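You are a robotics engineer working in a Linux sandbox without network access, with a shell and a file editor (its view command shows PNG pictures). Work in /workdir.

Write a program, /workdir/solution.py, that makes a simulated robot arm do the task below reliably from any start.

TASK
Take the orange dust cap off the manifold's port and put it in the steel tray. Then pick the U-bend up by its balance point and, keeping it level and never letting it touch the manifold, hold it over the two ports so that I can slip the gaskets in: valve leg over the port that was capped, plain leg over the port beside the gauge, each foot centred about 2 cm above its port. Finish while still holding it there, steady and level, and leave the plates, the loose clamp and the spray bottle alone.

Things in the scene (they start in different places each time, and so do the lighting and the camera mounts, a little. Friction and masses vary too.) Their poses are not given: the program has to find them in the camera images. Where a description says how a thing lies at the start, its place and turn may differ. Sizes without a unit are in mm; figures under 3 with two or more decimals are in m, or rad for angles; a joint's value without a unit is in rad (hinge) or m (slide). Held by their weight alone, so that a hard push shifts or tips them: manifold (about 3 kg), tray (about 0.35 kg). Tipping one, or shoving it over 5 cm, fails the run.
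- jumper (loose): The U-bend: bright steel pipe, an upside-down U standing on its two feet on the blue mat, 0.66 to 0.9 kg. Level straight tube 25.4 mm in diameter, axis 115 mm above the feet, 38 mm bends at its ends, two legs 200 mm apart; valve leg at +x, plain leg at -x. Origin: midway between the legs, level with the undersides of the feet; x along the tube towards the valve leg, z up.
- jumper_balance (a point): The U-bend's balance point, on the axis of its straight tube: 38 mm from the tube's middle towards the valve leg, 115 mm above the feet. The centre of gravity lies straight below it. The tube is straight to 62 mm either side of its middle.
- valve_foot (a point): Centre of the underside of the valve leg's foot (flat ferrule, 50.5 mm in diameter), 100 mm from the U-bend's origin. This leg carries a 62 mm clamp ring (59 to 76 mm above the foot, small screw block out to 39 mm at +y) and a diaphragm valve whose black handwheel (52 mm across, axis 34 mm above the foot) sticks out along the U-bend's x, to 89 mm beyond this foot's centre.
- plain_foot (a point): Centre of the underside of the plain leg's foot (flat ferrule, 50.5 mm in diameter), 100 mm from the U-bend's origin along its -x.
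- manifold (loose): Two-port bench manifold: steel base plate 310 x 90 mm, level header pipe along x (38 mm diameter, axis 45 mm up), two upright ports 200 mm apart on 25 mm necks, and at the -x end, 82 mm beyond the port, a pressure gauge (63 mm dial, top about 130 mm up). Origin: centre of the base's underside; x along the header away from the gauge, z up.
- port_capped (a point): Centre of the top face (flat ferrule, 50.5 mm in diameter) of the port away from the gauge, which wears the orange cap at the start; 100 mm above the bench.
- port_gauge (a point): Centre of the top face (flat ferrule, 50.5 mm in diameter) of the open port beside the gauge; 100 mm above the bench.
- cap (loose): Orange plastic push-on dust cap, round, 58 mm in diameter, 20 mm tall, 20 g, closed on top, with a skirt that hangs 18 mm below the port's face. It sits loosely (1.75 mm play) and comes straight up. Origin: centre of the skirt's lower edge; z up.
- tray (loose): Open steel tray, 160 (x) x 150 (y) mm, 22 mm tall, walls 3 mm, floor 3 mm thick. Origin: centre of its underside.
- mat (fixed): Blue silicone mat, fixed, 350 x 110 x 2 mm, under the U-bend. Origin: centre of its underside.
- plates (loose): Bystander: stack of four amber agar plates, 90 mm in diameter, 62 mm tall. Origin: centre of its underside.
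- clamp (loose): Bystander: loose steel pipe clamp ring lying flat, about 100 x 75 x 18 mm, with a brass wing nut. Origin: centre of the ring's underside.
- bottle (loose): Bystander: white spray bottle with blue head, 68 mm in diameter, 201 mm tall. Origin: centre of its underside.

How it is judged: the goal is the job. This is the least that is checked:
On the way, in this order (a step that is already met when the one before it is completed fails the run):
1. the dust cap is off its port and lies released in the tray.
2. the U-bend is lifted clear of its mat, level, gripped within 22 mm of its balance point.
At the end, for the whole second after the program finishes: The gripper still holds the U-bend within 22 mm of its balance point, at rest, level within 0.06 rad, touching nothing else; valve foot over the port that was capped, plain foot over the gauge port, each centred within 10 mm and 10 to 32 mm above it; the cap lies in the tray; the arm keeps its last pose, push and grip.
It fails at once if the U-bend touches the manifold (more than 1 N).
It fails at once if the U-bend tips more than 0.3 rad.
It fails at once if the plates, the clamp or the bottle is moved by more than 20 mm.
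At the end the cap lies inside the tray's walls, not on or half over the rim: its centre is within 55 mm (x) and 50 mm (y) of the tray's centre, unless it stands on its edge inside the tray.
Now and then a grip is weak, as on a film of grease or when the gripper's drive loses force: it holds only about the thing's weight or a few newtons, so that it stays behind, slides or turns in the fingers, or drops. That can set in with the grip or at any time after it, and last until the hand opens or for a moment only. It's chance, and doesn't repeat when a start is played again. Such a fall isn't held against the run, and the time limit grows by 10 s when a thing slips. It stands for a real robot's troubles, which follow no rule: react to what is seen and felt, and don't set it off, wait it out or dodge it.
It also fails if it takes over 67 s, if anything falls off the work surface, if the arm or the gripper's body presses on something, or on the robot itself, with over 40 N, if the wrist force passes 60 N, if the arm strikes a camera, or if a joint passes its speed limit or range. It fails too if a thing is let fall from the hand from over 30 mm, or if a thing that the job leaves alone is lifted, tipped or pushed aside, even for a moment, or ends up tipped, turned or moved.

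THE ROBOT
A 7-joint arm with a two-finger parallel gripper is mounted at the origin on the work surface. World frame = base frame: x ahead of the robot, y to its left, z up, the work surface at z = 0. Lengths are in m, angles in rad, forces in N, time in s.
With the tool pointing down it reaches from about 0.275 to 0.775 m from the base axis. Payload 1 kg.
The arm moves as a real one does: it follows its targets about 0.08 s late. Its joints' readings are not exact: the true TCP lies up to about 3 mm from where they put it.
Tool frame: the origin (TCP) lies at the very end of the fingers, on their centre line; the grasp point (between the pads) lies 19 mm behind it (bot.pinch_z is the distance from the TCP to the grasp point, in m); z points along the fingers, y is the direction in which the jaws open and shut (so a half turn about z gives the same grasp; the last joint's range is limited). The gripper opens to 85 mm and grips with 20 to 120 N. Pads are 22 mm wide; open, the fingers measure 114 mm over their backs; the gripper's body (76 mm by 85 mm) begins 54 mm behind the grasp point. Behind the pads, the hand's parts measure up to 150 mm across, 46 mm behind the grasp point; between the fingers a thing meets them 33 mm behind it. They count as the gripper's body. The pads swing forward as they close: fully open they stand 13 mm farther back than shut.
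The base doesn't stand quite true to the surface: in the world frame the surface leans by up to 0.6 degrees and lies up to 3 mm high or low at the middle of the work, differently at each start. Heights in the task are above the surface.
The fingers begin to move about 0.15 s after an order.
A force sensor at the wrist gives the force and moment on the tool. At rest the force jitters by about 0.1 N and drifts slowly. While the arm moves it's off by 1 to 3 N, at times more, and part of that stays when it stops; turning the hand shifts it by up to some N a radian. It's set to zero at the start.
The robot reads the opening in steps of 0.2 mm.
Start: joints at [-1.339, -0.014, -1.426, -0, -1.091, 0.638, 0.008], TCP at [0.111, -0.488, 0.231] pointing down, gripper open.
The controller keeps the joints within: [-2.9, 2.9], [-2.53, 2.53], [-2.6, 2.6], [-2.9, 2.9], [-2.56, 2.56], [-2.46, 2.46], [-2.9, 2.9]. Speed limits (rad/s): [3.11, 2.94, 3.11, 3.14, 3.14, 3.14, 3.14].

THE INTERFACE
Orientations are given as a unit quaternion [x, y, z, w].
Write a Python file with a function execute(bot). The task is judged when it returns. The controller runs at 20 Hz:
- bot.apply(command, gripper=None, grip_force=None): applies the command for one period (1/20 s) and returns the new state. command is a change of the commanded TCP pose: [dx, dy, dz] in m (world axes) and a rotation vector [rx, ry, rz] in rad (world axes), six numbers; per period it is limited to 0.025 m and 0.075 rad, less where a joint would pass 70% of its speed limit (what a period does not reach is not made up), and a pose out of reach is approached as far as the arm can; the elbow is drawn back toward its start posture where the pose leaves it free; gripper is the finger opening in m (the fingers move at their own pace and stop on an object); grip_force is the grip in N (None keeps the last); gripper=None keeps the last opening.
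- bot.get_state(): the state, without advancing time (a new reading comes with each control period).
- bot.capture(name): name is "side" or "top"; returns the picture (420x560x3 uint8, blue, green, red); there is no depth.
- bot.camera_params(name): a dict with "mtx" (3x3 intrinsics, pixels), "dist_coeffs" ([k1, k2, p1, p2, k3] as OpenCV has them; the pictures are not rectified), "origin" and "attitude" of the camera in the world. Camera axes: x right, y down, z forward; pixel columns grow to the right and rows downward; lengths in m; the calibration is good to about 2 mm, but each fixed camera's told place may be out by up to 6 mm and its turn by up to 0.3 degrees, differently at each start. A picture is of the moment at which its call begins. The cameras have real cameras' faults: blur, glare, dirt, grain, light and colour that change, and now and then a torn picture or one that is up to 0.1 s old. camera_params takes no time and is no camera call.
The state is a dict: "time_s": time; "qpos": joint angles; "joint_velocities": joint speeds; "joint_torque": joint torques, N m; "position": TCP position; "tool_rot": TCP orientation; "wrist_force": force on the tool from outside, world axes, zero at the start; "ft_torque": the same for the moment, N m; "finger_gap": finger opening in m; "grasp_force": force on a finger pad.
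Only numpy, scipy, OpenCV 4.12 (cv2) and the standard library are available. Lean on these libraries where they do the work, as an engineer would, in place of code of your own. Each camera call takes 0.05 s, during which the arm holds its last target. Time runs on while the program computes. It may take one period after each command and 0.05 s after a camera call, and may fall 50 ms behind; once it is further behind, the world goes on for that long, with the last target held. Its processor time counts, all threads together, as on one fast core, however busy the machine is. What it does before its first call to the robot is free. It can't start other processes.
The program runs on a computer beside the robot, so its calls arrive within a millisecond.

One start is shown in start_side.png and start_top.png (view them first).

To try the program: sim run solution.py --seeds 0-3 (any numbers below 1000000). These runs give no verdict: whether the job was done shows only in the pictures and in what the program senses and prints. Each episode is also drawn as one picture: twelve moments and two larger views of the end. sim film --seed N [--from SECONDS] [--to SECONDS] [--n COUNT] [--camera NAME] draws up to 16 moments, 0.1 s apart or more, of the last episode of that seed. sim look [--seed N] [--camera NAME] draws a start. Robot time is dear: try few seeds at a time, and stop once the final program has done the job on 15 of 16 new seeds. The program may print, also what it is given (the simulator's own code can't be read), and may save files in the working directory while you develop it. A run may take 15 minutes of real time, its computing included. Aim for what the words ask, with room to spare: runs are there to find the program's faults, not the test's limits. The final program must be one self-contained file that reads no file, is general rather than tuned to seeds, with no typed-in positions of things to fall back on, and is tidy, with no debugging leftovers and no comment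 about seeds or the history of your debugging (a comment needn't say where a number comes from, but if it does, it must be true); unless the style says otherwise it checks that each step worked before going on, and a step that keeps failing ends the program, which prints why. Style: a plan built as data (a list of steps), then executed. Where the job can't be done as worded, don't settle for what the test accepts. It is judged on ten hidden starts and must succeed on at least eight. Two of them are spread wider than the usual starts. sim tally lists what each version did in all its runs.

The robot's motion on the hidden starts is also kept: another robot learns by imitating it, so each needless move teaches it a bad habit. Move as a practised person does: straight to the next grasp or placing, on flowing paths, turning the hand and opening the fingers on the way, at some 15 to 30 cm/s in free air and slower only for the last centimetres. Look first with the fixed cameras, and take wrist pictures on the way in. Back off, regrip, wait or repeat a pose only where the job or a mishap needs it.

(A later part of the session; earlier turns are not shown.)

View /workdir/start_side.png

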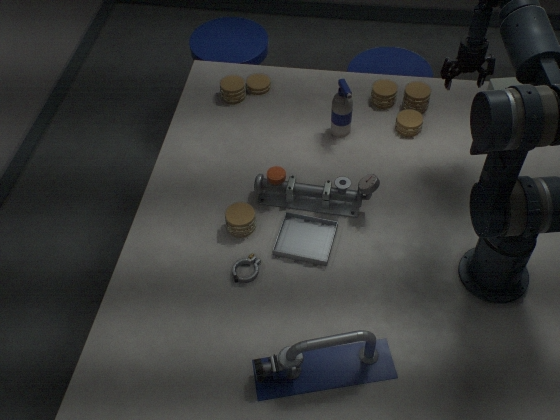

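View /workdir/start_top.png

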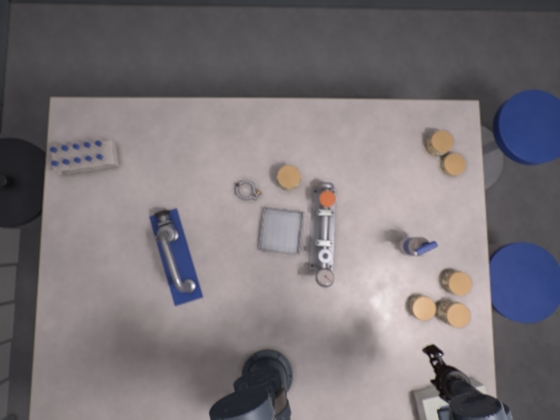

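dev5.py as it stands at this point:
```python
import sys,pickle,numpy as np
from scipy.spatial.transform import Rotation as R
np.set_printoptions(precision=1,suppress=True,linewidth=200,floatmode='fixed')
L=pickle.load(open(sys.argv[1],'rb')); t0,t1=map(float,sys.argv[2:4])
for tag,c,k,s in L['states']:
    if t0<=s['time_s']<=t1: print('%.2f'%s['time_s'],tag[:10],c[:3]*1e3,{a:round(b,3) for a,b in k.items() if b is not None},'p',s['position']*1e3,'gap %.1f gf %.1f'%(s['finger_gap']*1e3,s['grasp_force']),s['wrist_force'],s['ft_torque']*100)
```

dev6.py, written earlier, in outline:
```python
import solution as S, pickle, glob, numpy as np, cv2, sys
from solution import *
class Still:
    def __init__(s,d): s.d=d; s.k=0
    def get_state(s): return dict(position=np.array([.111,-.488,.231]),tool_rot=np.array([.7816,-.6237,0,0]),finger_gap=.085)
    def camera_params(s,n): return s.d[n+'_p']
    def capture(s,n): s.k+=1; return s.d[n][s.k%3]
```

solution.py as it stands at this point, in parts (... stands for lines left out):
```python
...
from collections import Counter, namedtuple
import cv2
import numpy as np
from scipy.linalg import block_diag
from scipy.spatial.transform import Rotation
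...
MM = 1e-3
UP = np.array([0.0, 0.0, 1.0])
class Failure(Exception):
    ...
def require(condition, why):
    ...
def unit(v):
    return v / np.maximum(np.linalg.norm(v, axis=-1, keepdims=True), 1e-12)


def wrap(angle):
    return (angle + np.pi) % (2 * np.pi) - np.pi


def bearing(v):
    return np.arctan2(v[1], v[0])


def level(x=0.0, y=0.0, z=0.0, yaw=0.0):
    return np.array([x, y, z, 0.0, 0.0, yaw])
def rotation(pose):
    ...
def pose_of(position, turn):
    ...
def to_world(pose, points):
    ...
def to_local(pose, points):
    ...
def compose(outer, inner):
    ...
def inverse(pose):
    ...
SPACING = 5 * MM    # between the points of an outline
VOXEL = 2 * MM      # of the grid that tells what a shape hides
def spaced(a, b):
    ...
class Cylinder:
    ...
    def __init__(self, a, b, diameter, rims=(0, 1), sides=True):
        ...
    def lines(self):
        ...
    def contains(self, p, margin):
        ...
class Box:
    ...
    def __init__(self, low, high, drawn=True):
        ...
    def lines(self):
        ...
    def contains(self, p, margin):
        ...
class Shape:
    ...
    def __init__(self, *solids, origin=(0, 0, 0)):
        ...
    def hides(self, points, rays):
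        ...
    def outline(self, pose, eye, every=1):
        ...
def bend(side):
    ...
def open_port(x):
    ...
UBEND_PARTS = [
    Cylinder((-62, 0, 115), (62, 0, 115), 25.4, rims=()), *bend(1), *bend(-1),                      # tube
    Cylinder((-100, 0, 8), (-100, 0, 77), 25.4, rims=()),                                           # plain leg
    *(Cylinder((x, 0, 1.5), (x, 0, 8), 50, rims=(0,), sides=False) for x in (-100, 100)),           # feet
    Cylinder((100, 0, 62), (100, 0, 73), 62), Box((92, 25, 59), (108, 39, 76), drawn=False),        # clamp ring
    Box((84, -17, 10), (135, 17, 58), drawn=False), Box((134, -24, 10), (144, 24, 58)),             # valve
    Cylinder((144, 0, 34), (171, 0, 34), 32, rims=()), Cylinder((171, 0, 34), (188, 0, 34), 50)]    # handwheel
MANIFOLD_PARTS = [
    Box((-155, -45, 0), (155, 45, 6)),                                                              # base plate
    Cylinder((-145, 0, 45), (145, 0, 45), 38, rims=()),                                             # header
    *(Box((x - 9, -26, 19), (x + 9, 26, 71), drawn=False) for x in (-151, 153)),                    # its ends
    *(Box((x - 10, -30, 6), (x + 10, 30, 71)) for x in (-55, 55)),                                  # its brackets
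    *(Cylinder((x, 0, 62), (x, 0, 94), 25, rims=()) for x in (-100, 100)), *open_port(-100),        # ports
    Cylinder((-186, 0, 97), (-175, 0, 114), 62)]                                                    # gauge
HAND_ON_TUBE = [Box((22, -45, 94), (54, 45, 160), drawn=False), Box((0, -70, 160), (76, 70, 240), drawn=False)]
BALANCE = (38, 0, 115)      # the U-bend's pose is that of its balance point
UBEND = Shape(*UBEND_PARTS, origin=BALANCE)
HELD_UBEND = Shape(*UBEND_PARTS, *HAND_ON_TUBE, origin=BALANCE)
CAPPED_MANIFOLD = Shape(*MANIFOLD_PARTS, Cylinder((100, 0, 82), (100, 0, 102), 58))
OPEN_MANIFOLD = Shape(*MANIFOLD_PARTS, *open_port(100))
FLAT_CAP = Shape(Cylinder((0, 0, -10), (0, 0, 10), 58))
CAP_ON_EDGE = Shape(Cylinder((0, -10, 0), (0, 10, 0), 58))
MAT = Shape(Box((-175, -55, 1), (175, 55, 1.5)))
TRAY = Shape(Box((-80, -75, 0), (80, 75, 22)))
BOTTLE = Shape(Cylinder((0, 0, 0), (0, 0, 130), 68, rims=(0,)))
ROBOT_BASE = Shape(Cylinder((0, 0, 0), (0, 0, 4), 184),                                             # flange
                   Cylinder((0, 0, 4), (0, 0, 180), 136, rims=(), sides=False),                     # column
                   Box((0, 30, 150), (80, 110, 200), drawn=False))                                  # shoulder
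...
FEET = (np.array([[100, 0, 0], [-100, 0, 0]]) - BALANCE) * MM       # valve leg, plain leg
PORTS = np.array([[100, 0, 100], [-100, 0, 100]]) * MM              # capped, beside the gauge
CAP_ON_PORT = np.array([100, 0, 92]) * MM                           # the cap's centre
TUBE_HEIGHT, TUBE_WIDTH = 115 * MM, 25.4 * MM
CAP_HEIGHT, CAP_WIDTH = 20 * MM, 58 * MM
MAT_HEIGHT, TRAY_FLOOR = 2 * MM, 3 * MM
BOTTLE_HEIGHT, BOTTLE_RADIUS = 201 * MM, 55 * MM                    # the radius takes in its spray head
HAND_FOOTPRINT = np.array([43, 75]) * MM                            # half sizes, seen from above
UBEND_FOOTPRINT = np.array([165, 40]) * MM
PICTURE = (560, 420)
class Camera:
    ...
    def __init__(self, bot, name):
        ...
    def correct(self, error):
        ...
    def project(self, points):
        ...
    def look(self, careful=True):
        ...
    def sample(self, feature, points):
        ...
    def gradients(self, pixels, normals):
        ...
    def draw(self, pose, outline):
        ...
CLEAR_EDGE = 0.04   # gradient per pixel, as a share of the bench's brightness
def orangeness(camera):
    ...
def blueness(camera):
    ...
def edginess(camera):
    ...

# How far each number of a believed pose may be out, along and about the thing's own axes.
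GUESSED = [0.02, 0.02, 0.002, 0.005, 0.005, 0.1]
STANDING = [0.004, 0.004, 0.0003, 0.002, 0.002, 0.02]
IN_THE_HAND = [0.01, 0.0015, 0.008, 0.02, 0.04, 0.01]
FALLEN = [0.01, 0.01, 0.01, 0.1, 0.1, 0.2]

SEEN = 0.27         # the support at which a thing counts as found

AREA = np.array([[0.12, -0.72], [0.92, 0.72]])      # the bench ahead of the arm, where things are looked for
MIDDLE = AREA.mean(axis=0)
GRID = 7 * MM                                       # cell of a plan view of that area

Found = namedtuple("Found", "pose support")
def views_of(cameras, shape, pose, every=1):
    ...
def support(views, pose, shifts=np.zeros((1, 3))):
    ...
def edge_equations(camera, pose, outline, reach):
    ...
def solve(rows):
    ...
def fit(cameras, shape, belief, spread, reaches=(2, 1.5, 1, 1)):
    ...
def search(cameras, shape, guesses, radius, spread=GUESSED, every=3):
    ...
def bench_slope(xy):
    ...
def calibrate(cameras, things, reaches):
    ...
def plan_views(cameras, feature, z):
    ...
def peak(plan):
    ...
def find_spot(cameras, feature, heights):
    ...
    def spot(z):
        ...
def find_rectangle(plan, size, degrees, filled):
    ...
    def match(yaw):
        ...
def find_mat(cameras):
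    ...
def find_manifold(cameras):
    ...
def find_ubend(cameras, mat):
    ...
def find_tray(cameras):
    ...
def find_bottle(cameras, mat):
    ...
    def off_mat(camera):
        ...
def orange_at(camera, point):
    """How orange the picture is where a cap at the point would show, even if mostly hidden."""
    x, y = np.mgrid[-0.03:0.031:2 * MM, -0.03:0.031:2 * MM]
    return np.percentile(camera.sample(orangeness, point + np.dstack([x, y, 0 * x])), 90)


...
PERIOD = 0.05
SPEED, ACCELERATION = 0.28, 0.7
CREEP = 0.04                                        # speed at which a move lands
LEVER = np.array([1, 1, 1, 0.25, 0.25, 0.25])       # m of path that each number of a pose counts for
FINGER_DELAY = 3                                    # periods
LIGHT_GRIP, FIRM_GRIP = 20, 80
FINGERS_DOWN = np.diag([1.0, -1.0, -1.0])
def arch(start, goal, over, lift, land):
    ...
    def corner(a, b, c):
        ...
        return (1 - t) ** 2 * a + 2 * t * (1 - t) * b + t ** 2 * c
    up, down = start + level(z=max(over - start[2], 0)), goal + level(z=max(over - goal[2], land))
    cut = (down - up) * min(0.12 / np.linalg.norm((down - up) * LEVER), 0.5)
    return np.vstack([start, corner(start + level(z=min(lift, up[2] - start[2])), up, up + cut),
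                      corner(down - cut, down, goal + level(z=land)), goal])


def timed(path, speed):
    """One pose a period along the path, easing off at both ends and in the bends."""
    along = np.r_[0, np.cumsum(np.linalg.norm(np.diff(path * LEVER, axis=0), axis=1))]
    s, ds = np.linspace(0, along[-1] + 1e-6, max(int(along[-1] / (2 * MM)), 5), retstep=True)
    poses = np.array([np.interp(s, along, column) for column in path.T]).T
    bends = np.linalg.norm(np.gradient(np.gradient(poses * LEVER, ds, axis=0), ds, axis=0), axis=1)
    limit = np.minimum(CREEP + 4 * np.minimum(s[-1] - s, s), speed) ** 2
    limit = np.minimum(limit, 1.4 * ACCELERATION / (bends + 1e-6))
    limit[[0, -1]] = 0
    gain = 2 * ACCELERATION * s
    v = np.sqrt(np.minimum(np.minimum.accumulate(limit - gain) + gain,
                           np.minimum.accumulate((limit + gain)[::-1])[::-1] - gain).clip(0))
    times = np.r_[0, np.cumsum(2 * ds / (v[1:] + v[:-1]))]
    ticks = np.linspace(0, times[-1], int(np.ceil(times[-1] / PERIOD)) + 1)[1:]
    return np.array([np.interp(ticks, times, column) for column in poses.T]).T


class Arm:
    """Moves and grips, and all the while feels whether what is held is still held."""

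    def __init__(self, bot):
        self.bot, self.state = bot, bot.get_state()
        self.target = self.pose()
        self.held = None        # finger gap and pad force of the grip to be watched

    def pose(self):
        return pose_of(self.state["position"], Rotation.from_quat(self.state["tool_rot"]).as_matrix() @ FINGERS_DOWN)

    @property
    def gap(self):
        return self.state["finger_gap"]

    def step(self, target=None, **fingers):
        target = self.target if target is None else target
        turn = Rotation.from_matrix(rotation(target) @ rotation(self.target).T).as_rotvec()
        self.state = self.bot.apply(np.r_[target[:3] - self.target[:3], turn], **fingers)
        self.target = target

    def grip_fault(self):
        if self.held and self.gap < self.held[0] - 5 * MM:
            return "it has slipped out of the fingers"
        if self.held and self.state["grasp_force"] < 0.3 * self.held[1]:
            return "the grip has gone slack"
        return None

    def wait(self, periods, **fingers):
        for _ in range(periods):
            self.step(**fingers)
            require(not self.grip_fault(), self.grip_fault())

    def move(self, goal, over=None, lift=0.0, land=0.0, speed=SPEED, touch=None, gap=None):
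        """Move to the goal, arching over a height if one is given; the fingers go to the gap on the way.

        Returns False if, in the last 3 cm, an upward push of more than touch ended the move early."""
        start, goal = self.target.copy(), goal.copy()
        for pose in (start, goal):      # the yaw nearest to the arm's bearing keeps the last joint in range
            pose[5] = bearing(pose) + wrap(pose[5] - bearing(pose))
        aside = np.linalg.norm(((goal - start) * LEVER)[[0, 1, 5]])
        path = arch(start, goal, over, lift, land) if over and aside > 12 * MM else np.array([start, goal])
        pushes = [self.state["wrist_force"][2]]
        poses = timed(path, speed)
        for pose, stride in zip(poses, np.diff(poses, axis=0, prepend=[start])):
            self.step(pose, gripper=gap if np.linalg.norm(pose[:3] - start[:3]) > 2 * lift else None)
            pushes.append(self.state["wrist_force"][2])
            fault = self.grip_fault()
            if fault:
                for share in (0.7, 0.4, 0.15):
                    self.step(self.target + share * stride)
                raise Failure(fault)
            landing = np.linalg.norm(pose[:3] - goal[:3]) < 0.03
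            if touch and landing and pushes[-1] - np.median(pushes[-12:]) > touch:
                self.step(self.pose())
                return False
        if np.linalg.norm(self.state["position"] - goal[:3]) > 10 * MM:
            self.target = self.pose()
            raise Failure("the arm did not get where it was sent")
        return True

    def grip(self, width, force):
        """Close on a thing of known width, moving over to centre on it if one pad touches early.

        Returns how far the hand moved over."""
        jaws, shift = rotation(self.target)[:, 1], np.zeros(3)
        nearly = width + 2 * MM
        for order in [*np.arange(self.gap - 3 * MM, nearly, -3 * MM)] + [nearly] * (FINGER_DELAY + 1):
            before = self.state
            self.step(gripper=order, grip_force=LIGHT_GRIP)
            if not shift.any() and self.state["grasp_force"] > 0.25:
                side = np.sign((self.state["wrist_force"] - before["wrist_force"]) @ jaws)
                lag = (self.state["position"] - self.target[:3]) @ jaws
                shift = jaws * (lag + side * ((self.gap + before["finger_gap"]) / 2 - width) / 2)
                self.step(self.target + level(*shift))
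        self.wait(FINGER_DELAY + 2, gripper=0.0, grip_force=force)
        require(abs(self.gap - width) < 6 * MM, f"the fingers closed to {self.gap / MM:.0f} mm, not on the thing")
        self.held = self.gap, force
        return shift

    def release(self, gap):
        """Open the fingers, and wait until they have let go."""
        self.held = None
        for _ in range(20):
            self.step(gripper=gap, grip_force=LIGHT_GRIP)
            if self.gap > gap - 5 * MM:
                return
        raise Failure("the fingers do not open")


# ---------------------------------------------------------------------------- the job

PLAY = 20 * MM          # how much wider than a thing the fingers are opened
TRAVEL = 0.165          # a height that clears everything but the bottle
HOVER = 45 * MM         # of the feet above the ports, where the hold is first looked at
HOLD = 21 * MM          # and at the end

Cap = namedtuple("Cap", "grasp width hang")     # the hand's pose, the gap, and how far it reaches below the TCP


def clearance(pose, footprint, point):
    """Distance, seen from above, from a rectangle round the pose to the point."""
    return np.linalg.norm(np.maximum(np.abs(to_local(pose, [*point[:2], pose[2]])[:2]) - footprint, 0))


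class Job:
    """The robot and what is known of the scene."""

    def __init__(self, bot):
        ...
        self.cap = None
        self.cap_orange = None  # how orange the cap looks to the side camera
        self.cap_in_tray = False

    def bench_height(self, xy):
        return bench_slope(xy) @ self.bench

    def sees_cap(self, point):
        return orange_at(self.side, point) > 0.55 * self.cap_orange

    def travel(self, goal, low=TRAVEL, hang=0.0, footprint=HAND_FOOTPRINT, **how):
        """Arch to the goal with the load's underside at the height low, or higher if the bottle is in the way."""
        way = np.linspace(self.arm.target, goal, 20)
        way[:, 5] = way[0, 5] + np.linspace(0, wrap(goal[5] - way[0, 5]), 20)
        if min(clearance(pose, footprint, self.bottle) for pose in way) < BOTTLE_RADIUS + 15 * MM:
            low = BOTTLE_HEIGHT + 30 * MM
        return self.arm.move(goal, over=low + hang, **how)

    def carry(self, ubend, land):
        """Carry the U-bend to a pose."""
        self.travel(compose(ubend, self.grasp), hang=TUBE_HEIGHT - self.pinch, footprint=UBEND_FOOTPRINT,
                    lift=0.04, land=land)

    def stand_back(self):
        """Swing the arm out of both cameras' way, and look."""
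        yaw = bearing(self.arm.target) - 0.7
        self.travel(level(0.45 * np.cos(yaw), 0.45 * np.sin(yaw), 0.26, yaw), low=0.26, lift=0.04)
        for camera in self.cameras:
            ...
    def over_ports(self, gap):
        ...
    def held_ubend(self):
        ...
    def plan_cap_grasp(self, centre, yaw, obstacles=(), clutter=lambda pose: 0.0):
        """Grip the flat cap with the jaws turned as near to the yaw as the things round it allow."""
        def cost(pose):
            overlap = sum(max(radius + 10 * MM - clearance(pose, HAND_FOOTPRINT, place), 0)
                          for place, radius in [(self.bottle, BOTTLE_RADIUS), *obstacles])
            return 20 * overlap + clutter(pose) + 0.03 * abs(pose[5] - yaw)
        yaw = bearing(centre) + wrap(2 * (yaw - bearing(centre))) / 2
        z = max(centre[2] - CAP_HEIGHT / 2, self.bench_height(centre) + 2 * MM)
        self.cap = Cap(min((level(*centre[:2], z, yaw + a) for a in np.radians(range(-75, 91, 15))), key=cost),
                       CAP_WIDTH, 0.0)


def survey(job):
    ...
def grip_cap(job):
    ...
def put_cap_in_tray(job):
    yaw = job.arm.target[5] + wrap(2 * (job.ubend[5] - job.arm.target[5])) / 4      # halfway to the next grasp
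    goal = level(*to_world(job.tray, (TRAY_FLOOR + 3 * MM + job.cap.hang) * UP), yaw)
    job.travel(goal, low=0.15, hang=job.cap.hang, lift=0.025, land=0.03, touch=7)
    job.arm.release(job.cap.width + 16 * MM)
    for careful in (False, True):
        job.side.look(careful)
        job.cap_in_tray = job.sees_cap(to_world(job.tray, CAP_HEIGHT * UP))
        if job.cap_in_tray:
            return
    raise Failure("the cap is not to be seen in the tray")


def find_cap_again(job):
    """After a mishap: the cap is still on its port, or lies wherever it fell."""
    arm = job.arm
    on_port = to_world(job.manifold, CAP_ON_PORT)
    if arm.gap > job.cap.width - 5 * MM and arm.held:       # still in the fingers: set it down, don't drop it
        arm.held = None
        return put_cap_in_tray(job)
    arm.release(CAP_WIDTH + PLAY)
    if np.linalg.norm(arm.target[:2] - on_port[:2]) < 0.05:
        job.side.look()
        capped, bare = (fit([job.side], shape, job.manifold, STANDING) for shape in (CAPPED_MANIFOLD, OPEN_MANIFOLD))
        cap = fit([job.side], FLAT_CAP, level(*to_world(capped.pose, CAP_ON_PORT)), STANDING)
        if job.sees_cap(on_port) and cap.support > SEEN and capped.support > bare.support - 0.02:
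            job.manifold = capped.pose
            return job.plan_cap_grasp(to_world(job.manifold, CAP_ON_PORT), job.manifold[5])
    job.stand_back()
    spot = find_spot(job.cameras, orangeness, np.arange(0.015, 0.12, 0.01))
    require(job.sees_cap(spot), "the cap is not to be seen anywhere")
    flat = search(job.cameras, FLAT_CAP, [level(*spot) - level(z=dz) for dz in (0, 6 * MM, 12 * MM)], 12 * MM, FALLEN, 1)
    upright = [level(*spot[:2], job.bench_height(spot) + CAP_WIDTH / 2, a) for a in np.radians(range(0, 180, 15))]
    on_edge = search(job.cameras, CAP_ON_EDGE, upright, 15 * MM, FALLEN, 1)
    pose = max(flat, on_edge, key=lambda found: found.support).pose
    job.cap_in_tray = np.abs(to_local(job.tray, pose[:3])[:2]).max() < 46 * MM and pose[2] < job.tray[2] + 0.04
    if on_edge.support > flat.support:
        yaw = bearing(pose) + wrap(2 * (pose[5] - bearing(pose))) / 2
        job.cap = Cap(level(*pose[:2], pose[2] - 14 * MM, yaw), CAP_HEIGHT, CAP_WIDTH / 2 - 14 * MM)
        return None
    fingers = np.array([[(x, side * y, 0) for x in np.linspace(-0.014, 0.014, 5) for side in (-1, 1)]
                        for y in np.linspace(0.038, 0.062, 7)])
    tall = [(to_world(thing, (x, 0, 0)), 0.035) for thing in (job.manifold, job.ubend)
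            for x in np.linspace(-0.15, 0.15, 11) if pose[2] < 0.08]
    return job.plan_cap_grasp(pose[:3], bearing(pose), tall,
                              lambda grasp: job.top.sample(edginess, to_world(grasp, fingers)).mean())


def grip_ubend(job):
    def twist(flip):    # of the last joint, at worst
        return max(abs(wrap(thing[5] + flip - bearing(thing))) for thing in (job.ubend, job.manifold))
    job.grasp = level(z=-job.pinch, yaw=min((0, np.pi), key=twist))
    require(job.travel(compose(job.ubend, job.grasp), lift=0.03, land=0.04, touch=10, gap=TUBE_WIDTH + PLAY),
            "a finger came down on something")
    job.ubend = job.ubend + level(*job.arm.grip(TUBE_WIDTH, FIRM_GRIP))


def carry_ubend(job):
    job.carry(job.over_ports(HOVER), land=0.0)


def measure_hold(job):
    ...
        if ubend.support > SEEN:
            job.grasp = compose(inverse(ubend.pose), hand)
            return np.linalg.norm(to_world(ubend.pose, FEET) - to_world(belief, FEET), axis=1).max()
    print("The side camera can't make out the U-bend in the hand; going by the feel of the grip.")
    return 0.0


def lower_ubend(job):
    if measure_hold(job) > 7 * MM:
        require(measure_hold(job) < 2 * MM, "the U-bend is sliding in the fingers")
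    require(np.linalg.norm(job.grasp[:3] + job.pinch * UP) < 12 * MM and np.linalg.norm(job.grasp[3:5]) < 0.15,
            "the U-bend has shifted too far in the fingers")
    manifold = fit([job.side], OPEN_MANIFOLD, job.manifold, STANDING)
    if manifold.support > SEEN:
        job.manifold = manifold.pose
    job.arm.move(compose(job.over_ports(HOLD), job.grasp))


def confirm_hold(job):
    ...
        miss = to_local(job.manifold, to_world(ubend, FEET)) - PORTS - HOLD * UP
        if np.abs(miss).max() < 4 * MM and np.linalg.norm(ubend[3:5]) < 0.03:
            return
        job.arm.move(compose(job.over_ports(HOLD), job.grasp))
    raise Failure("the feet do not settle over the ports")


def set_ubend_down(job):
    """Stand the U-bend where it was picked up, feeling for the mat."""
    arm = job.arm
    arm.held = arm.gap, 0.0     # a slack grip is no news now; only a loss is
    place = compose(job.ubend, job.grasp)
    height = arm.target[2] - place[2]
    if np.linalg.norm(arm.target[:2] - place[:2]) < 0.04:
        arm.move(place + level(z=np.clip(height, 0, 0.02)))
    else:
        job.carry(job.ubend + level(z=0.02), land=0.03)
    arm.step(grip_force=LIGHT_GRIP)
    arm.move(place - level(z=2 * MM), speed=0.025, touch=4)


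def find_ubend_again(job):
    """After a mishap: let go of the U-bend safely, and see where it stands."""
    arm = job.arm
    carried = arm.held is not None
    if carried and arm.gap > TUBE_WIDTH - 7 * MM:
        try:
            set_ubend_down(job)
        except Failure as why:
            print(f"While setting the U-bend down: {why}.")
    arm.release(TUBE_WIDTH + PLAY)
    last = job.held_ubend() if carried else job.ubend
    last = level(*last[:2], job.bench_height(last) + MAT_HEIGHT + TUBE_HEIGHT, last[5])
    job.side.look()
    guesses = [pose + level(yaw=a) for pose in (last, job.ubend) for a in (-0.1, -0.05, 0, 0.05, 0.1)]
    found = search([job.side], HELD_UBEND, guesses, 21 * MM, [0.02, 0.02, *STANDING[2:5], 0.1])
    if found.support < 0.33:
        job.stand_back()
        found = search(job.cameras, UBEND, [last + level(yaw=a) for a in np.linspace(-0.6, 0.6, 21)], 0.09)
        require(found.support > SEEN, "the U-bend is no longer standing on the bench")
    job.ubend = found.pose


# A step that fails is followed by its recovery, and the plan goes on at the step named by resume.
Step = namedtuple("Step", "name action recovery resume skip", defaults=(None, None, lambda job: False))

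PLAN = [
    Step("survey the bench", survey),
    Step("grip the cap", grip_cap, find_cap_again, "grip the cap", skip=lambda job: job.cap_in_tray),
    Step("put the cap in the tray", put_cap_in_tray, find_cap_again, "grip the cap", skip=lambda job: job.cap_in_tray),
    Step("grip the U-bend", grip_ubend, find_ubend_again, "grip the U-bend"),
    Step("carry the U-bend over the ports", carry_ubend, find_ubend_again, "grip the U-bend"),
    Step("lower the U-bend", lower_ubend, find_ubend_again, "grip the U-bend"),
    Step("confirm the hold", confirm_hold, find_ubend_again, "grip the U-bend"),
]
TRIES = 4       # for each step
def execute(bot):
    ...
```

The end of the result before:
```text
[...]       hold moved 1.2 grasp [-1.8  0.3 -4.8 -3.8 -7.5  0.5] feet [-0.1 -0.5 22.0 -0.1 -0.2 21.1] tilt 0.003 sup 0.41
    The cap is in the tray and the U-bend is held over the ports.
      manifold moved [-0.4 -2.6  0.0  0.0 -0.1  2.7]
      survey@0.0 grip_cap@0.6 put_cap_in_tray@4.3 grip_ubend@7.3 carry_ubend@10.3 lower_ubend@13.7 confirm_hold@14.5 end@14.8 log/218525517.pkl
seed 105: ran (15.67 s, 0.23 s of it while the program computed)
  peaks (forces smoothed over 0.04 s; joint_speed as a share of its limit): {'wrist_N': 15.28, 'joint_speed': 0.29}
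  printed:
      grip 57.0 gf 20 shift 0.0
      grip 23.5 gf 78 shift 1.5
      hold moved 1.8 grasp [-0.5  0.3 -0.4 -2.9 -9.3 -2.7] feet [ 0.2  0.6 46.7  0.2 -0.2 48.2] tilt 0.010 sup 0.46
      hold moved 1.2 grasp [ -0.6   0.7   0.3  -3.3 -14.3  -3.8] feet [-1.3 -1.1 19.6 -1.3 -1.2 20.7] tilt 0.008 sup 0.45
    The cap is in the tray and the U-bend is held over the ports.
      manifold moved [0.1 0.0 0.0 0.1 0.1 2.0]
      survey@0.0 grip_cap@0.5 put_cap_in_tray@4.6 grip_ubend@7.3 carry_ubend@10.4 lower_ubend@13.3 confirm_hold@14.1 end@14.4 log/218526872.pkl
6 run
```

```bash
cd /workdir; python3 dev5.py log/218427490.pkl 4.2 6.0; python3 dev5.py log/218428498.pkl 6.4 7.4;  python3 - <<'E'
from dev6 import *
import glob
A=[]
for f in ['log/218428498.pkl','log/218427490.pkl','log/218427961.pkl','log/218427984.pkl','log/218525517.pkl','log/218526872.pkl']:
    L=pickle.load(open(f,'rb')); S_=L['survey']
    d={'side_p':L['side'],'side':[p for t,n,p in L['pics'] if n=='side' and t=='survey']}
    b=Still(d); c=Camera(b,'side'); c.correct(S_['err'][1]); c.look(); ref=orange_at(c,to_world(S_['man'],CAP_ON_PORT))
    P=[p for t,n,p in L['pics'] if n=='side' and t in('put_cap_in_tray','find_cap_again')]
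    d['side']=P[:1]*3; c.look(); pt=to_world(S_['tray'],CAP_HEIGHT*UP); print(f,ref,orange_at(c,pt))
    u,v=c.project(pt).astype(int); A.append(cv2.resize(P[0][v-50:v+40,u-40:u+40],None,fx=4,fy=4,interpolation=cv2.INTER_CUBIC))
cv2.imwrite('a.png',np.hstack(A))
E
```

View /workdir/a.png

```text
4.24 grip_cap [0.0 0.0 0.0] {'gripper': np.float64(0.066), 'grip_force': 20} p [ 607.2 -328.9   83.7] gap 75.0 gf 0.0 [-1.2  1.9 -0.1] [8.1 5.1 0.7]
4.29 grip_cap [0.0 0.0 0.0] {'gripper': np.float64(0.063), 'grip_force': 20} p [ 607.3 -328.9   83.7] gap 72.1 gf 0.0 [-1.3  1.8 -0.1] [7.2 5.5 0.6]
4.34 grip_cap [0.0 0.0 0.0] {'gripper': 0.06, 'grip_force': 20} p [ 607.3 -328.9   83.7] gap 69.2 gf 0.0 [-1.3  1.8 -0.0] [7.5 5.0 0.7]
4.39 grip_cap [0.0 0.0 0.0] {'gripper': 0.06, 'grip_force': 20} p [ 607.4 -328.9   83.7] gap 66.2 gf 0.0 [-1.3  1.8  0.0] [7.5 5.2 0.7]
4.44 grip_cap [0.0 0.0 0.0] {'gripper': 0.06, 'grip_force': 20} p [ 607.5 -328.8   83.7] gap 63.1 gf 0.0 [-1.2  2.0  0.1] [7.6 5.6 0.8]
4.49 grip_cap [0.0 0.0 0.0] {'gripper': 0.06, 'grip_force': 20} p [ 607.9 -329.0   83.8] gap 60.1 gf 1.6 [-0.6 -1.8  3.4] [-62.3   5.1  -1.7]
4.54 grip_cap [ 0.5 -2.3  0.0] {} p [ 607.9 -329.1   83.7] gap 60.1 gf 1.2 [-0.5 -0.4  3.2] [-41.2  -8.1   1.3]
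4.59 grip_cap [0.0 0.0 0.0] {'gripper': 0.0, 'grip_force': 20} p [ 607.4 -329.5   82.5] gap 60.1 gf 0.2 [-0.7  1.4  0.9] [-1.3  0.4  0.8]
4.64 grip_cap [0.0 0.0 0.0] {'gripper': 0.0, 'grip_force': 20} p [ 606.9 -330.0   81.1] gap 59.9 gf 0.0 [-1.1  2.0 -0.1] [5.8 5.8 0.8]
4.69 grip_cap [0.0 0.0 0.0] {'gripper': 0.0, 'grip_force': 20} p [ 606.6 -330.3   80.4] gap 59.9 gf 0.0 [-1.0  1.6 -0.5] [5.3 5.1 1.4]
4.74 grip_cap [0.0 0.0 0.0] {'gripper': 0.0, 'grip_force': 20} p [ 606.8 -330.6   80.6] gap 56.3 gf 21.1 [-0.7  1.0  1.9] [-7.8  3.3  0.2]
4.79 grip_cap [0.0 0.0 0.0] {'gripper': 0.0, 'grip_force': 20} p [ 606.9 -330.8   81.2] gap 56.3 gf 21.4 [-0.9  2.0  0.2] [7.5 3.4 0.9]
4.84 put_cap_in [0.0 0.0 1.2] {} p [ 607.1 -330.9   81.6] gap 56.3 gf 21.4 [-1.2  1.9  0.1] [6.9 5.0 0.5]
4.89 put_cap_in [0.0 0.0 1.7] {} p [ 607.2 -330.9   82.1] gap 56.3 gf 21.4 [-1.3  1.9 -0.7] [8.0 5.1 0.5]
4.94 put_cap_in [0.0 0.0 2.8] {} p [ 607.3 -330.9   83.0] gap 56.3 gf 18.5 [-1.8  1.6 -1.2] [7.9 5.8 0.4]
4.99 put_cap_in [0.0 0.0 3.5] {} p [ 607.4 -330.9   84.5] gap 56.7 gf 9.6 [-1.5  1.5 -0.6] [5.8 5.7 0.2]
5.04 put_cap_in [0.0 0.0 4.2] {} p [ 607.0 -330.6   86.5] gap 57.2 gf 5.2 [-1.4  0.7 -0.6] [-5.2  2.7  0.4]
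5.09 put_cap_in [0.0 0.0 3.0] {} p [ 606.7 -330.5   89.8] gap 57.4 gf 4.9 [-1.5  0.9 -0.0] [5.5 6.2 0.2]
5.14 put_cap_in [0.0 0.0 1.7] {} p [ 607.0 -330.7   94.1] gap 57.4 gf 4.5 [-2.2  1.1 -0.3] [7.7 5.7 0.1]
5.19 put_cap_in [0.0 0.0 0.6] {} p [ 607.7 -331.2   98.1] gap 57.4 gf 4.5 [-1.3  1.9  0.5] [8.7 5.7 1.3]
5.24 find_cap_a [0.0 0.0 1.2] {} p [ 608.3 -331.5  100.9] gap 57.4 gf 4.5 [-1.1  1.9  0.0] [6.8 2.9 0.4]
5.29 find_cap_a [0.0 0.0 1.6] {} p [ 608.2 -331.5  102.6] gap 57.4 gf 4.5 [-0.8  1.6 -0.1] [7.2 4.3 0.8]
5.34 find_cap_a [0.0 0.0 2.8] {} p [ 607.7 -331.2  103.8] gap 57.4 gf 4.5 [-1.6  1.9  0.1] [ 7.3  5.1 -0.4]
5.39 find_cap_a [0.0 0.0 3.5] {} p [ 607.1 -330.9  105.5] gap 57.4 gf 4.5 [-1.5  2.2 -0.6] [ 8.0  6.8 -1.0]
5.44 find_cap_a [0.0 0.0 4.2] {} p [ 606.8 -330.7  108.3] gap 57.4 gf 4.5 [-0.9  2.2 -0.6] [7.8 6.1 0.6]
5.49 find_cap_a [0.0 0.0 5.1] {} p [ 606.7 -330.7  112.3] gap 57.4 gf 4.5 [-0.7  2.1 -0.9] [ 7.0  6.3 -0.2]
5.54 find_cap_a [-0.0  0.0  6.1] {} p [ 606.9 -330.8  117.5] gap 57.4 gf 4.5 [-0.7  2.4 -0.4] [7.1 4.7 0.1]
5.59 find_cap_a [-0.3  1.2  5.1] {} p [ 607.1 -330.9  123.6] gap 57.4 gf 4.5 [-1.5  1.4 -0.7] [7.7 6.0 0.5]
5.64 find_cap_a [-1.1  3.8  4.3] {} p [ 607.3 -331.0  130.0] gap 57.4 gf 4.5 [-1.2  1.2  0.5] [6.6 3.3 1.3]
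5.69 find_cap_a [-1.8  6.4  3.7] {} p [ 606.8 -330.1  135.7] gap 57.4 gf 4.5 [-1.6  1.3 -1.0] [-1.4  3.0  0.2]
5.74 find_cap_a [-2.3  8.5  3.0] {} p [ 605.5 -326.0  141.6] gap 57.4 gf 4.5 [-1.1  1.4 -0.0] [-1.6  5.3 -0.6]
5.79 find_cap_a [-2.9 10.4  2.5] {} p [ 603.6 -318.8  146.3] gap 57.4 gf 4.5 [-1.0  1.2 -0.5] [0.9 4.1 0.3]
5.84 find_cap_a [-3.4 12.1  2.0] {} p [ 601.4 -309.2  149.5] gap 57.4 gf 4.5 [-1.4  1.7  0.1] [ 0.5  2.2 -0.1]
5.89 find_cap_a [-3.7 13.3  1.5] {} p [ 598.1 -297.4  151.5] gap 57.4 gf 4.5 [-1.5  2.9  0.0] [2.6 3.9 0.7]
5.94 find_cap_a [-3.7 13.3  1.0] {} p [ 594.3 -284.1  152.9] gap 57.4 gf 4.5 [-2.2  3.5  0.0] [ 4.8  5.1 -0.4]
5.99 find_cap_a [-3.7 13.3  0.6] {} p [ 590.3 -270.3  153.9] gap 57.4 gf 4.5 [-1.3  1.8 -0.4] [ 6.6  5.5 -1.1]
6.40 put_cap_in [-0.1  0.3 -9.4] {} p [462.8  10.4  61.1] gap 56.5 gf 21.6 [-0.7  0.9 -1.6] [ 1.9  1.9 -0.1]
6.45 put_cap_in [-0.0  0.0 -7.7] {} p [462.4  10.8  49.7] gap 56.5 gf 21.6 [ 0.0 -0.9 -1.0] [ 0.9  0.8 -0.0]
6.50 put_cap_in [ 0.0  0.0 -6.3] {} p [462.0  10.8  39.6] gap 56.5 gf 21.6 [ 0.2 -1.0 -0.9] [ 0.3  0.6 -0.3]
6.55 put_cap_in [ 0.0  0.0 -5.2] {} p [461.5  10.8  31.2] gap 56.5 gf 21.6 [-0.2 -0.4 -0.9] [-0.3  0.6  0.2]
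6.60 put_cap_in [ 0.0  0.0 -4.2] {} p [461.2  10.8  24.6] gap 56.5 gf 21.6 [ 0.9 -0.6 -0.4] [-0.6  0.4 -0.1]
6.65 put_cap_in [ 0.0  0.0 -3.5] {} p [461.1  10.8  19.4] gap 56.5 gf 21.6 [ 0.1 -0.2 -0.5] [-1.6  0.9 -0.2]
6.70 put_cap_in [ 0.0  0.0 -2.8] {} p [461.2  10.9  15.4] gap 56.5 gf 21.6 [ 0.2 -0.1  0.1] [-0.8  0.1 -0.5]
6.75 put_cap_in [ 0.0  0.0 -1.7] {} p [461.2  11.1  12.3] gap 56.5 gf 21.6 [-0.4 -0.3  0.3] [-0.4 -0.2 -0.3]
6.80 put_cap_in [ 0.0  0.0 -1.2] {} p [461.1  11.3  10.0] gap 56.5 gf 21.6 [-0.0  0.5  0.1] [-0.5  1.0 -0.2]
6.85 put_cap_in [0.0 0.0 0.0] {'gripper': 0.074, 'grip_force': 20} p [461.0  11.5   8.6] gap 56.5 gf 21.6 [-0.0 -0.2 -0.2] [ 0.2 -0.0 -0.1]
6.90 put_cap_in [0.0 0.0 0.0] {'gripper': 0.074, 'grip_force': 20} p [460.9  11.6   7.9] gap 56.5 gf 21.6 [-0.2 -0.3  0.0] [ 0.1  0.3 -0.0]
6.95 put_cap_in [0.0 0.0 0.0] {'gripper': 0.074, 'grip_force': 20} p [460.9  11.7   7.9] gap 56.5 gf 21.6 [-0.1 -0.4 -0.4] [ 0.1  1.1 -0.4]
7.00 put_cap_in [0.0 0.0 0.0] {'gripper': 0.074, 'grip_force': 20} p [461.1  11.7   7.9] gap 62.4 gf 0.0 [ 0.0 -0.3  0.1] [ 0.1  0.6 -0.7]
7.05 put_cap_in [0.0 0.0 0.0] {'gripper': 0.074, 'grip_force': 20} p [461.2  11.8   7.9] gap 69.4 gf 0.0 [ 0.0 -0.1 -0.2] [-0.5  1.0 -0.0]
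7.30 find_cap_a [0.0 0.0 0.0] {'gripper': 0.078, 'grip_force': 20} p [460.8  11.8   7.5] gap 73.9 gf 0.0 [ 0.2 -0.3  0.0] [-0.4  0.4 -0.3]
7.35 find_cap_a [0.0 0.0 1.2] {} p [460.7  11.8   7.4] gap 73.9 gf 0.0 [ 0.2 -0.1  0.2] [-0.0  0.8 -0.3]
7.40 find_cap_a [0.0 0.0 1.6] {} p [460.7  11.8   7.4] gap 73.9 gf 0.0 [ 0.2 -0.1  0.2] [-0.7  0.7 -0.4]
log/218428498.pkl 0.12776184 0.058800787
log/218427490.pkl 0.19660795 0.17425086
log/218427961.pkl 0.17401657 0.1597289
log/218427984.pkl 0.20214036 0.13009976
log/218525517.pkl 0.14666805 0.15398593
log/218526872.pkl 0.16352618 0.15403259
```

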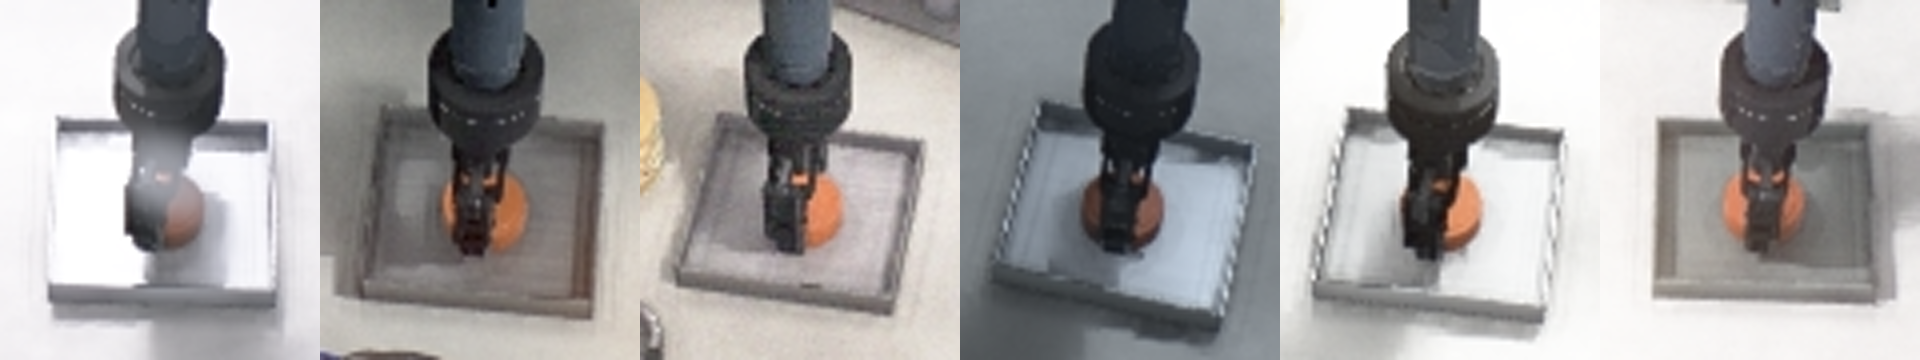

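```bash
cd /workdir; python3 - <<'E'
s=open('solution.py').read()
def rep(a,b):
    global s
    assert s.count(a)==1,(a,s.count(a)); s=s.replace(a,b)
rep("SEEN = 0.27 ","SEEN = 0.24 ")
a=s.index('class Arm:'); b=s.index('# ---------------------------------------------------------------------------- the job')
s=s[:a]+'''class Arm:
    """Moves and grips, and all the while feels whether what is held is still held."""

    def __init__(self, bot):
        self.bot, self.state = bot, bot.get_state()
        self.target = self.pose()
        self.held_gap = None    # the finger gap of the present grip, if there is one
        self.least_grip = 0.0   # the pad force below which that grip counts as slack

    def pose(self):
        return pose_of(self.state["position"], Rotation.from_quat(self.state["tool_rot"]).as_matrix() @ FINGERS_DOWN)

    @property
    def gap(self):
        return self.state["finger_gap"]

    def holding(self):
        return self.held_gap is not None and self.gap > self.held_gap - 5 * MM

    def grip_fault(self):
        if self.held_gap is not None and not self.holding():
            return "it has slipped out of the fingers"
        if self.state["grasp_force"] < self.least_grip:
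            return "the grip has gone slack"
        return None

    def step(self, target=None, **fingers):
        target = self.target if target is None else target
        turn = Rotation.from_matrix(rotation(target) @ rotation(self.target).T).as_rotvec()
        self.state = self.bot.apply(np.r_[target[:3] - self.target[:3], turn], **fingers)
        self.target = target

    def wait(self, periods, **fingers):
        for _ in range(periods):
            self.step(**fingers)
            fault = self.grip_fault()
            require(not fault, fault)

    def move(self, goal, over=None, lift=0.0, land=0.0, speed=SPEED, touch=None, gap=None):
        """Move to the goal, arching over a height if one is given; the fingers go to the gap on the way.

        Returns False if, in the last 3 cm, an upward push of more than touch ended the move early."""
        start, goal = self.target.copy(), goal.copy()
        for pose in (start, goal):      # the yaw nearest to the arm's bearing keeps the last joint in range
            pose[5] = bearing(pose) + wrap(pose[5] - bearing(pose))
        aside = np.linalg.norm(((goal - start) * LEVER)[[0, 1, 5]])
        path = arch(start, goal, over, lift, land) if over and aside > 12 * MM else np.array([start, goal])
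        poses = timed(path, speed)
        pushes = [self.state["wrist_force"][2]]
        for i, pose in enumerate(poses):
            self.step(pose, gripper=gap if np.linalg.norm(pose[:3] - start[:3]) > 2 * lift else None)
            pushes.append(self.state["wrist_force"][2])
            fault = self.grip_fault()
            if fault:
                self.brake(poses[i:])
                raise Failure(fault)
            landing = np.linalg.norm(pose[:3] - goal[:3]) < 0.03
            if touch and landing and pushes[-1] - np.median(pushes[-12:]) > touch:
                self.step(self.pose())
                return False
        if np.linalg.norm(self.state["position"] - goal[:3]) > 15 * MM:
            self.target = self.pose()
            raise Failure("the arm did not get where it was sent")
        return True

    def brake(self, ahead):
        """Come to a stop along the poses that lie ahead."""
        speed = np.linalg.norm(ahead[:2, :3][-1] - ahead[0, :3]) / PERIOD
        rates = np.linspace(1, 0, 3 + int(speed / (1.4 * ACCELERATION) / PERIOD))[1:-1]
        for pose in resample(ahead, np.arange(len(ahead)), np.cumsum(rates)):
            self.step(pose)

    def grip(self, width, force):
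        """Close on a thing of known width, moving over to centre on it if one pad touches early.

        Returns how far the hand moved over."""
        jaws, shift = rotation(self.target)[:, 1], np.zeros(3)
        nearly = width + 2 * MM
        for order in [*np.arange(self.gap - 3 * MM, nearly, -3 * MM)] + [nearly] * (FINGER_DELAY + 1):
            before = self.state
            self.step(gripper=order, grip_force=LIGHT_GRIP)
            if not shift.any() and self.state["grasp_force"] > 0.25:
                side = np.sign((self.state["wrist_force"] - before["wrist_force"]) @ jaws)
                lag = (self.state["position"] - self.target[:3]) @ jaws
                shift = jaws * (lag + side * ((self.gap + before["finger_gap"]) / 2 - width) / 2)
                self.step(self.target + level(*shift))
        self.wait(FINGER_DELAY + 2, gripper=0.0, grip_force=force)
        require(abs(self.gap - width) < 6 * MM, f"the fingers closed to {self.gap / MM:.0f} mm, not on the thing")
        self.held_gap = self.gap
        return shift

    def release(self, gap):
        """Open the fingers, and wait until they have let go."""
        self.held_gap, self.least_grip = None, 0.0
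        for _ in range(30):
            self.step(gripper=gap, grip_force=LIGHT_GRIP)
            if self.gap > gap - 5 * MM:
                return
        raise Failure("the fingers do not open")


'''+s[b:]
rep('''def timed(path, speed):''','''def resample(poses, stations, wanted):
    return np.array([np.interp(wanted, stations, column) for column in poses.T]).T


def timed(path, speed):''')
rep("poses = np.array([np.interp(s, along, column) for column in path.T]).T","poses = resample(path, along, s)")
rep('''    ticks = np.linspace(0, times[-1], int(np.ceil(times[-1] / PERIOD)) + 1)[1:]
    return np.array([np.interp(ticks, times, column) for column in poses.T]).T''','''    return resample(poses, times, np.linspace(0, times[-1], int(np.ceil(times[-1] / PERIOD)) + 1)[1:])''')
rep('''    def sees_cap(self, point):
        return orange_at(self.side, point) > 0.55 * self.cap_orange
''','''    def sees_cap(self, point):
        return orange_at(self.side, point) > 0.3 * self.cap_orange
''')
rep("np.dstack([x, y, 0 * x])), 90)","np.dstack([x, y, 0 * x])), 95)")
rep('''    def carry(self, ubend, land):
        """Carry the U-bend to a pose."""
        self.travel(compose(ubend, self.grasp), hang=TUBE_HEIGHT - self.pinch, footprint=UBEND_FOOTPRINT,
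                    lift=0.04, land=land)
''','''    def carry(self, ubend, **how):
        """Carry the U-bend to a pose."""
        return self.travel(compose(ubend, self.grasp), hang=TUBE_HEIGHT - self.pinch, footprint=UBEND_FOOTPRINT,
                           lift=0.04, **how)
''')
rep("job.carry(job.over_ports(HOVER), land=0.0)","job.carry(job.over_ports(HOVER))")
rep('''    job.ubend = job.ubend + level(*job.arm.grip(TUBE_WIDTH, FIRM_GRIP))
''','''    job.ubend = job.ubend + level(*job.arm.grip(TUBE_WIDTH, FIRM_GRIP))
    job.arm.least_grip = 0.4 * FIRM_GRIP
    require(not job.arm.grip_fault(), "the grip is slack")
''')
a=s.index('def find_cap_again'); b=s.index('def grip_ubend')
s=s[:a]+s[b:]
a=s.index('def set_ubend_down'); b=s.index('# A step that fails')
s=s[:a]+'''# ---------------------------------------------------------------------------- after a mishap

def find_fallen_cap(job):
    """Find the cap wherever it has come to lie, flat or on its edge, and plan how to grip it there."""
    spot = find_spot(job.cameras, orangeness, np.arange(0.015, 0.12, 0.01))
    lying = [level(*spot) - level(z=dz) for dz in (0, 6 * MM, 12 * MM)]
    upright = [level(*spot[:2], job.bench_height(spot) + CAP_WIDTH / 2, a) for a in np.radians(range(0, 180, 15))]
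    flat = search(job.cameras, FLAT_CAP, lying, 12 * MM, FALLEN, every=1)
    on_edge = search(job.cameras, CAP_ON_EDGE, upright, 15 * MM, FALLEN, every=1)
    pose, found = max(flat, on_edge, key=lambda f: f.support)
    require(found > SEEN and job.sees_cap(pose[:3]), "the cap is not to be seen anywhere")
    in_tray = np.abs(to_local(job.tray, pose[:3]))
    job.cap_in_tray = in_tray[:2].max() < 46 * MM and in_tray[2] < 40 * MM
    if on_edge.support > flat.support:
        grasp = level(*pose[:2], pose[2] - 14 * MM, either_way(pose[5], bearing(pose)))
        job.cap = Cap(grasp, CAP_HEIGHT, CAP_WIDTH / 2 - 14 * MM)
        return
    tall = [(to_world(thing, (x, 0, 0)), 35 * MM) for thing in (job.manifold, job.ubend)
            for x in np.linspace(-0.19, 0.15, 12) if pose[2] < 0.08]
    fingers = np.array([[(x, side * y, 0) for x in np.linspace(-14, 14, 5) for side in (-1, 1)]
                        for y in np.linspace(38, 62, 7)]) * MM
    job.plan_cap_grasp(pose[:3], bearing(pose), tall,
                       clutter=lambda grasp: job.top.sample(edginess, to_world(grasp, fingers)).mean())


def find_cap_again(job):
    """The cap is still in the hand, or has stayed on its port, or lies wherever it fell."""
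    if job.arm.holding():
        return
    job.arm.release(CAP_WIDTH + PLAY)
    on_port = to_world(job.manifold, CAP_ON_PORT)
    if np.linalg.norm(job.arm.target[:2] - on_port[:2]) < 0.05:
        job.side.look()
        cap = fit([job.side], FLAT_CAP, level(*on_port), STANDING)
        if job.sees_cap(on_port) and cap.support > SEEN and np.linalg.norm(cap.pose[:3] - on_port) < 4 * MM:
            job.plan_cap_grasp(on_port, job.manifold[5])
            return
    job.stand_back()
    find_fallen_cap(job)


def set_ubend_down(job):
    """Stand the U-bend where it was picked up, feeling for the mat in case it hangs low."""
    arm = job.arm
    arm.least_grip = 0.0
    place = compose(job.ubend, job.grasp)
    above = np.clip(arm.target[2] - place[2], 0, 20 * MM)
    if np.linalg.norm(arm.target[:2] - place[:2]) < 0.12:       # not yet at its full height: no need to rise
        clear = arm.move(place + level(z=above), over=arm.target[2], touch=8)
    else:
        clear = job.carry(job.ubend + level(z=above), land=0.02, touch=8)
    if clear:
        arm.move(place - level(z=2 * MM), speed=0.03, touch=4)


def find_ubend_again(job):
    """Let go of the U-bend safely, and see where it stands."""
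    arm = job.arm
    if arm.holding():
        try:
            set_ubend_down(job)
        except Failure as why:
            print(f"While setting the U-bend down: {why}.")
            require(not arm.holding(), "the U-bend can't be set down")
    last = job.ubend if arm.held_gap is None else job.held_ubend()
    last = level(*last[:2], job.bench_height(last) + MAT_HEIGHT + TUBE_HEIGHT, last[5])
    arm.release(TUBE_WIDTH + PLAY)
    job.side.look()
    guesses = [pose + level(yaw=a) for pose in (last, job.ubend) for a in np.linspace(-0.1, 0.1, 5)]
    found = search([job.side], HELD_UBEND, guesses, 21 * MM, [*GUESSED[:2], *STANDING[2:5], GUESSED[5]])
    if found.support < PLAINLY_SEEN:
        job.stand_back()
        found = search(job.cameras, UBEND, [last + level(yaw=a) for a in np.linspace(-0.6, 0.6, 21)], 0.09)
        require(found.support > PLAINLY_SEEN, "the U-bend is no longer standing on the bench")
    job.ubend = found.pose


# ---------------------------------------------------------------------------- the plan

'''+s[b:]
rep("SEEN = 0.24         # the support at which a thing counts as found\n","SEEN = 0.24         # the support at which a thing counts as found\nPLAINLY_SEEN = 0.3  # and at which it does after a mishap, when it may well not be there\n")
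rep('''def bearing(v):''','''def either_way(yaw, near):
    """The yaw, or the yaw turned by a half turn: whichever is nearer to near."""
    return near + wrap(2 * (yaw - near)) / 2


def bearing(v):''')
rep("yaw = bearing(centre) + wrap(2 * (yaw - bearing(centre))) / 2","yaw = either_way(yaw, bearing(centre))")
rep("yaw = job.arm.target[5] + wrap(2 * (job.ubend[5] - job.arm.target[5])) / 4      # halfway to the next grasp","yaw = (job.arm.target[5] + either_way(job.ubend[5], job.arm.target[5])) / 2     # halfway to the next grasp")
rep('''    Step("grip the cap", grip_cap, find_cap_again, "grip the cap", skip=lambda job: job.cap_in_tray),
    Step("put the cap in the tray", put_cap_in_tray, find_cap_again, "grip the cap", skip=lambda job: job.cap_in_tray),''','''    Step("grip the cap", grip_cap, find_cap_again, "grip the cap",
         skip=lambda job: job.cap_in_tray or job.arm.holding()),
    Step("put the cap in the tray", put_cap_in_tray, find_cap_again, "grip the cap",
         skip=lambda job: job.cap_in_tray),''')
open('solution.py','w').write(s)
E
cat > dev7.py <<'E'
from dev6 import *
for f in sorted(glob.glob('log/218*.pkl')):
    L=pickle.load(open(f,'rb')); E=L['end']
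    P=[p for t,n,p in L['pics'] if n=='side' and t=='lower_ubend'][:3]
    c=Camera(Still({'side_p':L['side'],'side':P}),'side'); c.correct(E['err'][1]); c.look()
    st=[s for t,_,_,s in L['states'] if t=='lower_ubend'][1]
    hand=pose_of(st['position'],Rotation.from_quat(st['tool_rot']).as_matrix()@FINGERS_DOWN)
    true=fit([c],HELD_UBEND,compose(hand,inverse(E['grasp'])),IN_THE_HAND).pose
    out=[]
    for sl in ([0,0,-.004,0,0,0],[0,0,-.011,0,0,0],[0,0,-.017,0,0,0],[0,0,-.005,0,.1,0],[0,0,-.005,0,-.17,0],[0,0,0,.06,0,0],[0,0,0,-.12,0,0],[0,0,-.008,.12,.05,0],[.008,0,-.005,0,0,0],[0.03,0,.05,0,0,0]):
        belief=compose(true,inverse(np.array(sl,float)))
        slips=[compose(belief,np.array([0.,0,-s,0,p,0])) for s in (0,.007,.014) for p in (0,-.07,.07,-.14,.14)]
        u=search([c],HELD_UBEND,slips,0,IN_THE_HAND)
        out.append('%.1f/%.2f'%(np.linalg.norm(to_world(u.pose,FEET)-to_world(true,FEET),axis=1).max()*1e3,u.support))
    print(f,*out)
E
python3 dev7.py
```

```text
log/218427490.pkl 0.8/0.45 0.8/0.45 0.5/0.45 1.6/0.46 1.4/0.46 7.2/0.45 13.0/0.43 13.5/0.42 3.8/0.44 78.1/0.16
log/218427961.pkl 0.6/0.42 0.6/0.42 0.6/0.42 1.7/0.43 1.3/0.42 8.1/0.44 13.6/0.35 16.0/0.39 6.7/0.41 63.8/0.12
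log/218427984.pkl 0.4/0.43 0.4/0.43 0.3/0.43 1.1/0.44 0.9/0.44 7.4/0.41 12.6/0.39 14.5/0.39 3.7/0.42 64.8/0.21
log/218428498.pkl 0.4/0.44 0.4/0.44 0.3/0.44 1.4/0.45 1.2/0.45 6.0/0.43 13.0/0.40 14.0/0.39 2.0/0.45 86.7/0.12
log/218525517.pkl 0.4/0.46 0.4/0.46 0.2/0.46 1.5/0.46 1.2/0.46 5.3/0.45 12.9/0.40 17.7/0.42 1.7/0.46 60.8/0.12
log/218526872.pkl 0.5/0.47 0.5/0.47 0.3/0.47 1.2/0.47 1.0/0.47 5.5/0.47 12.9/0.41 14.0/0.42 2.3/0.46 84.8/0.15
```

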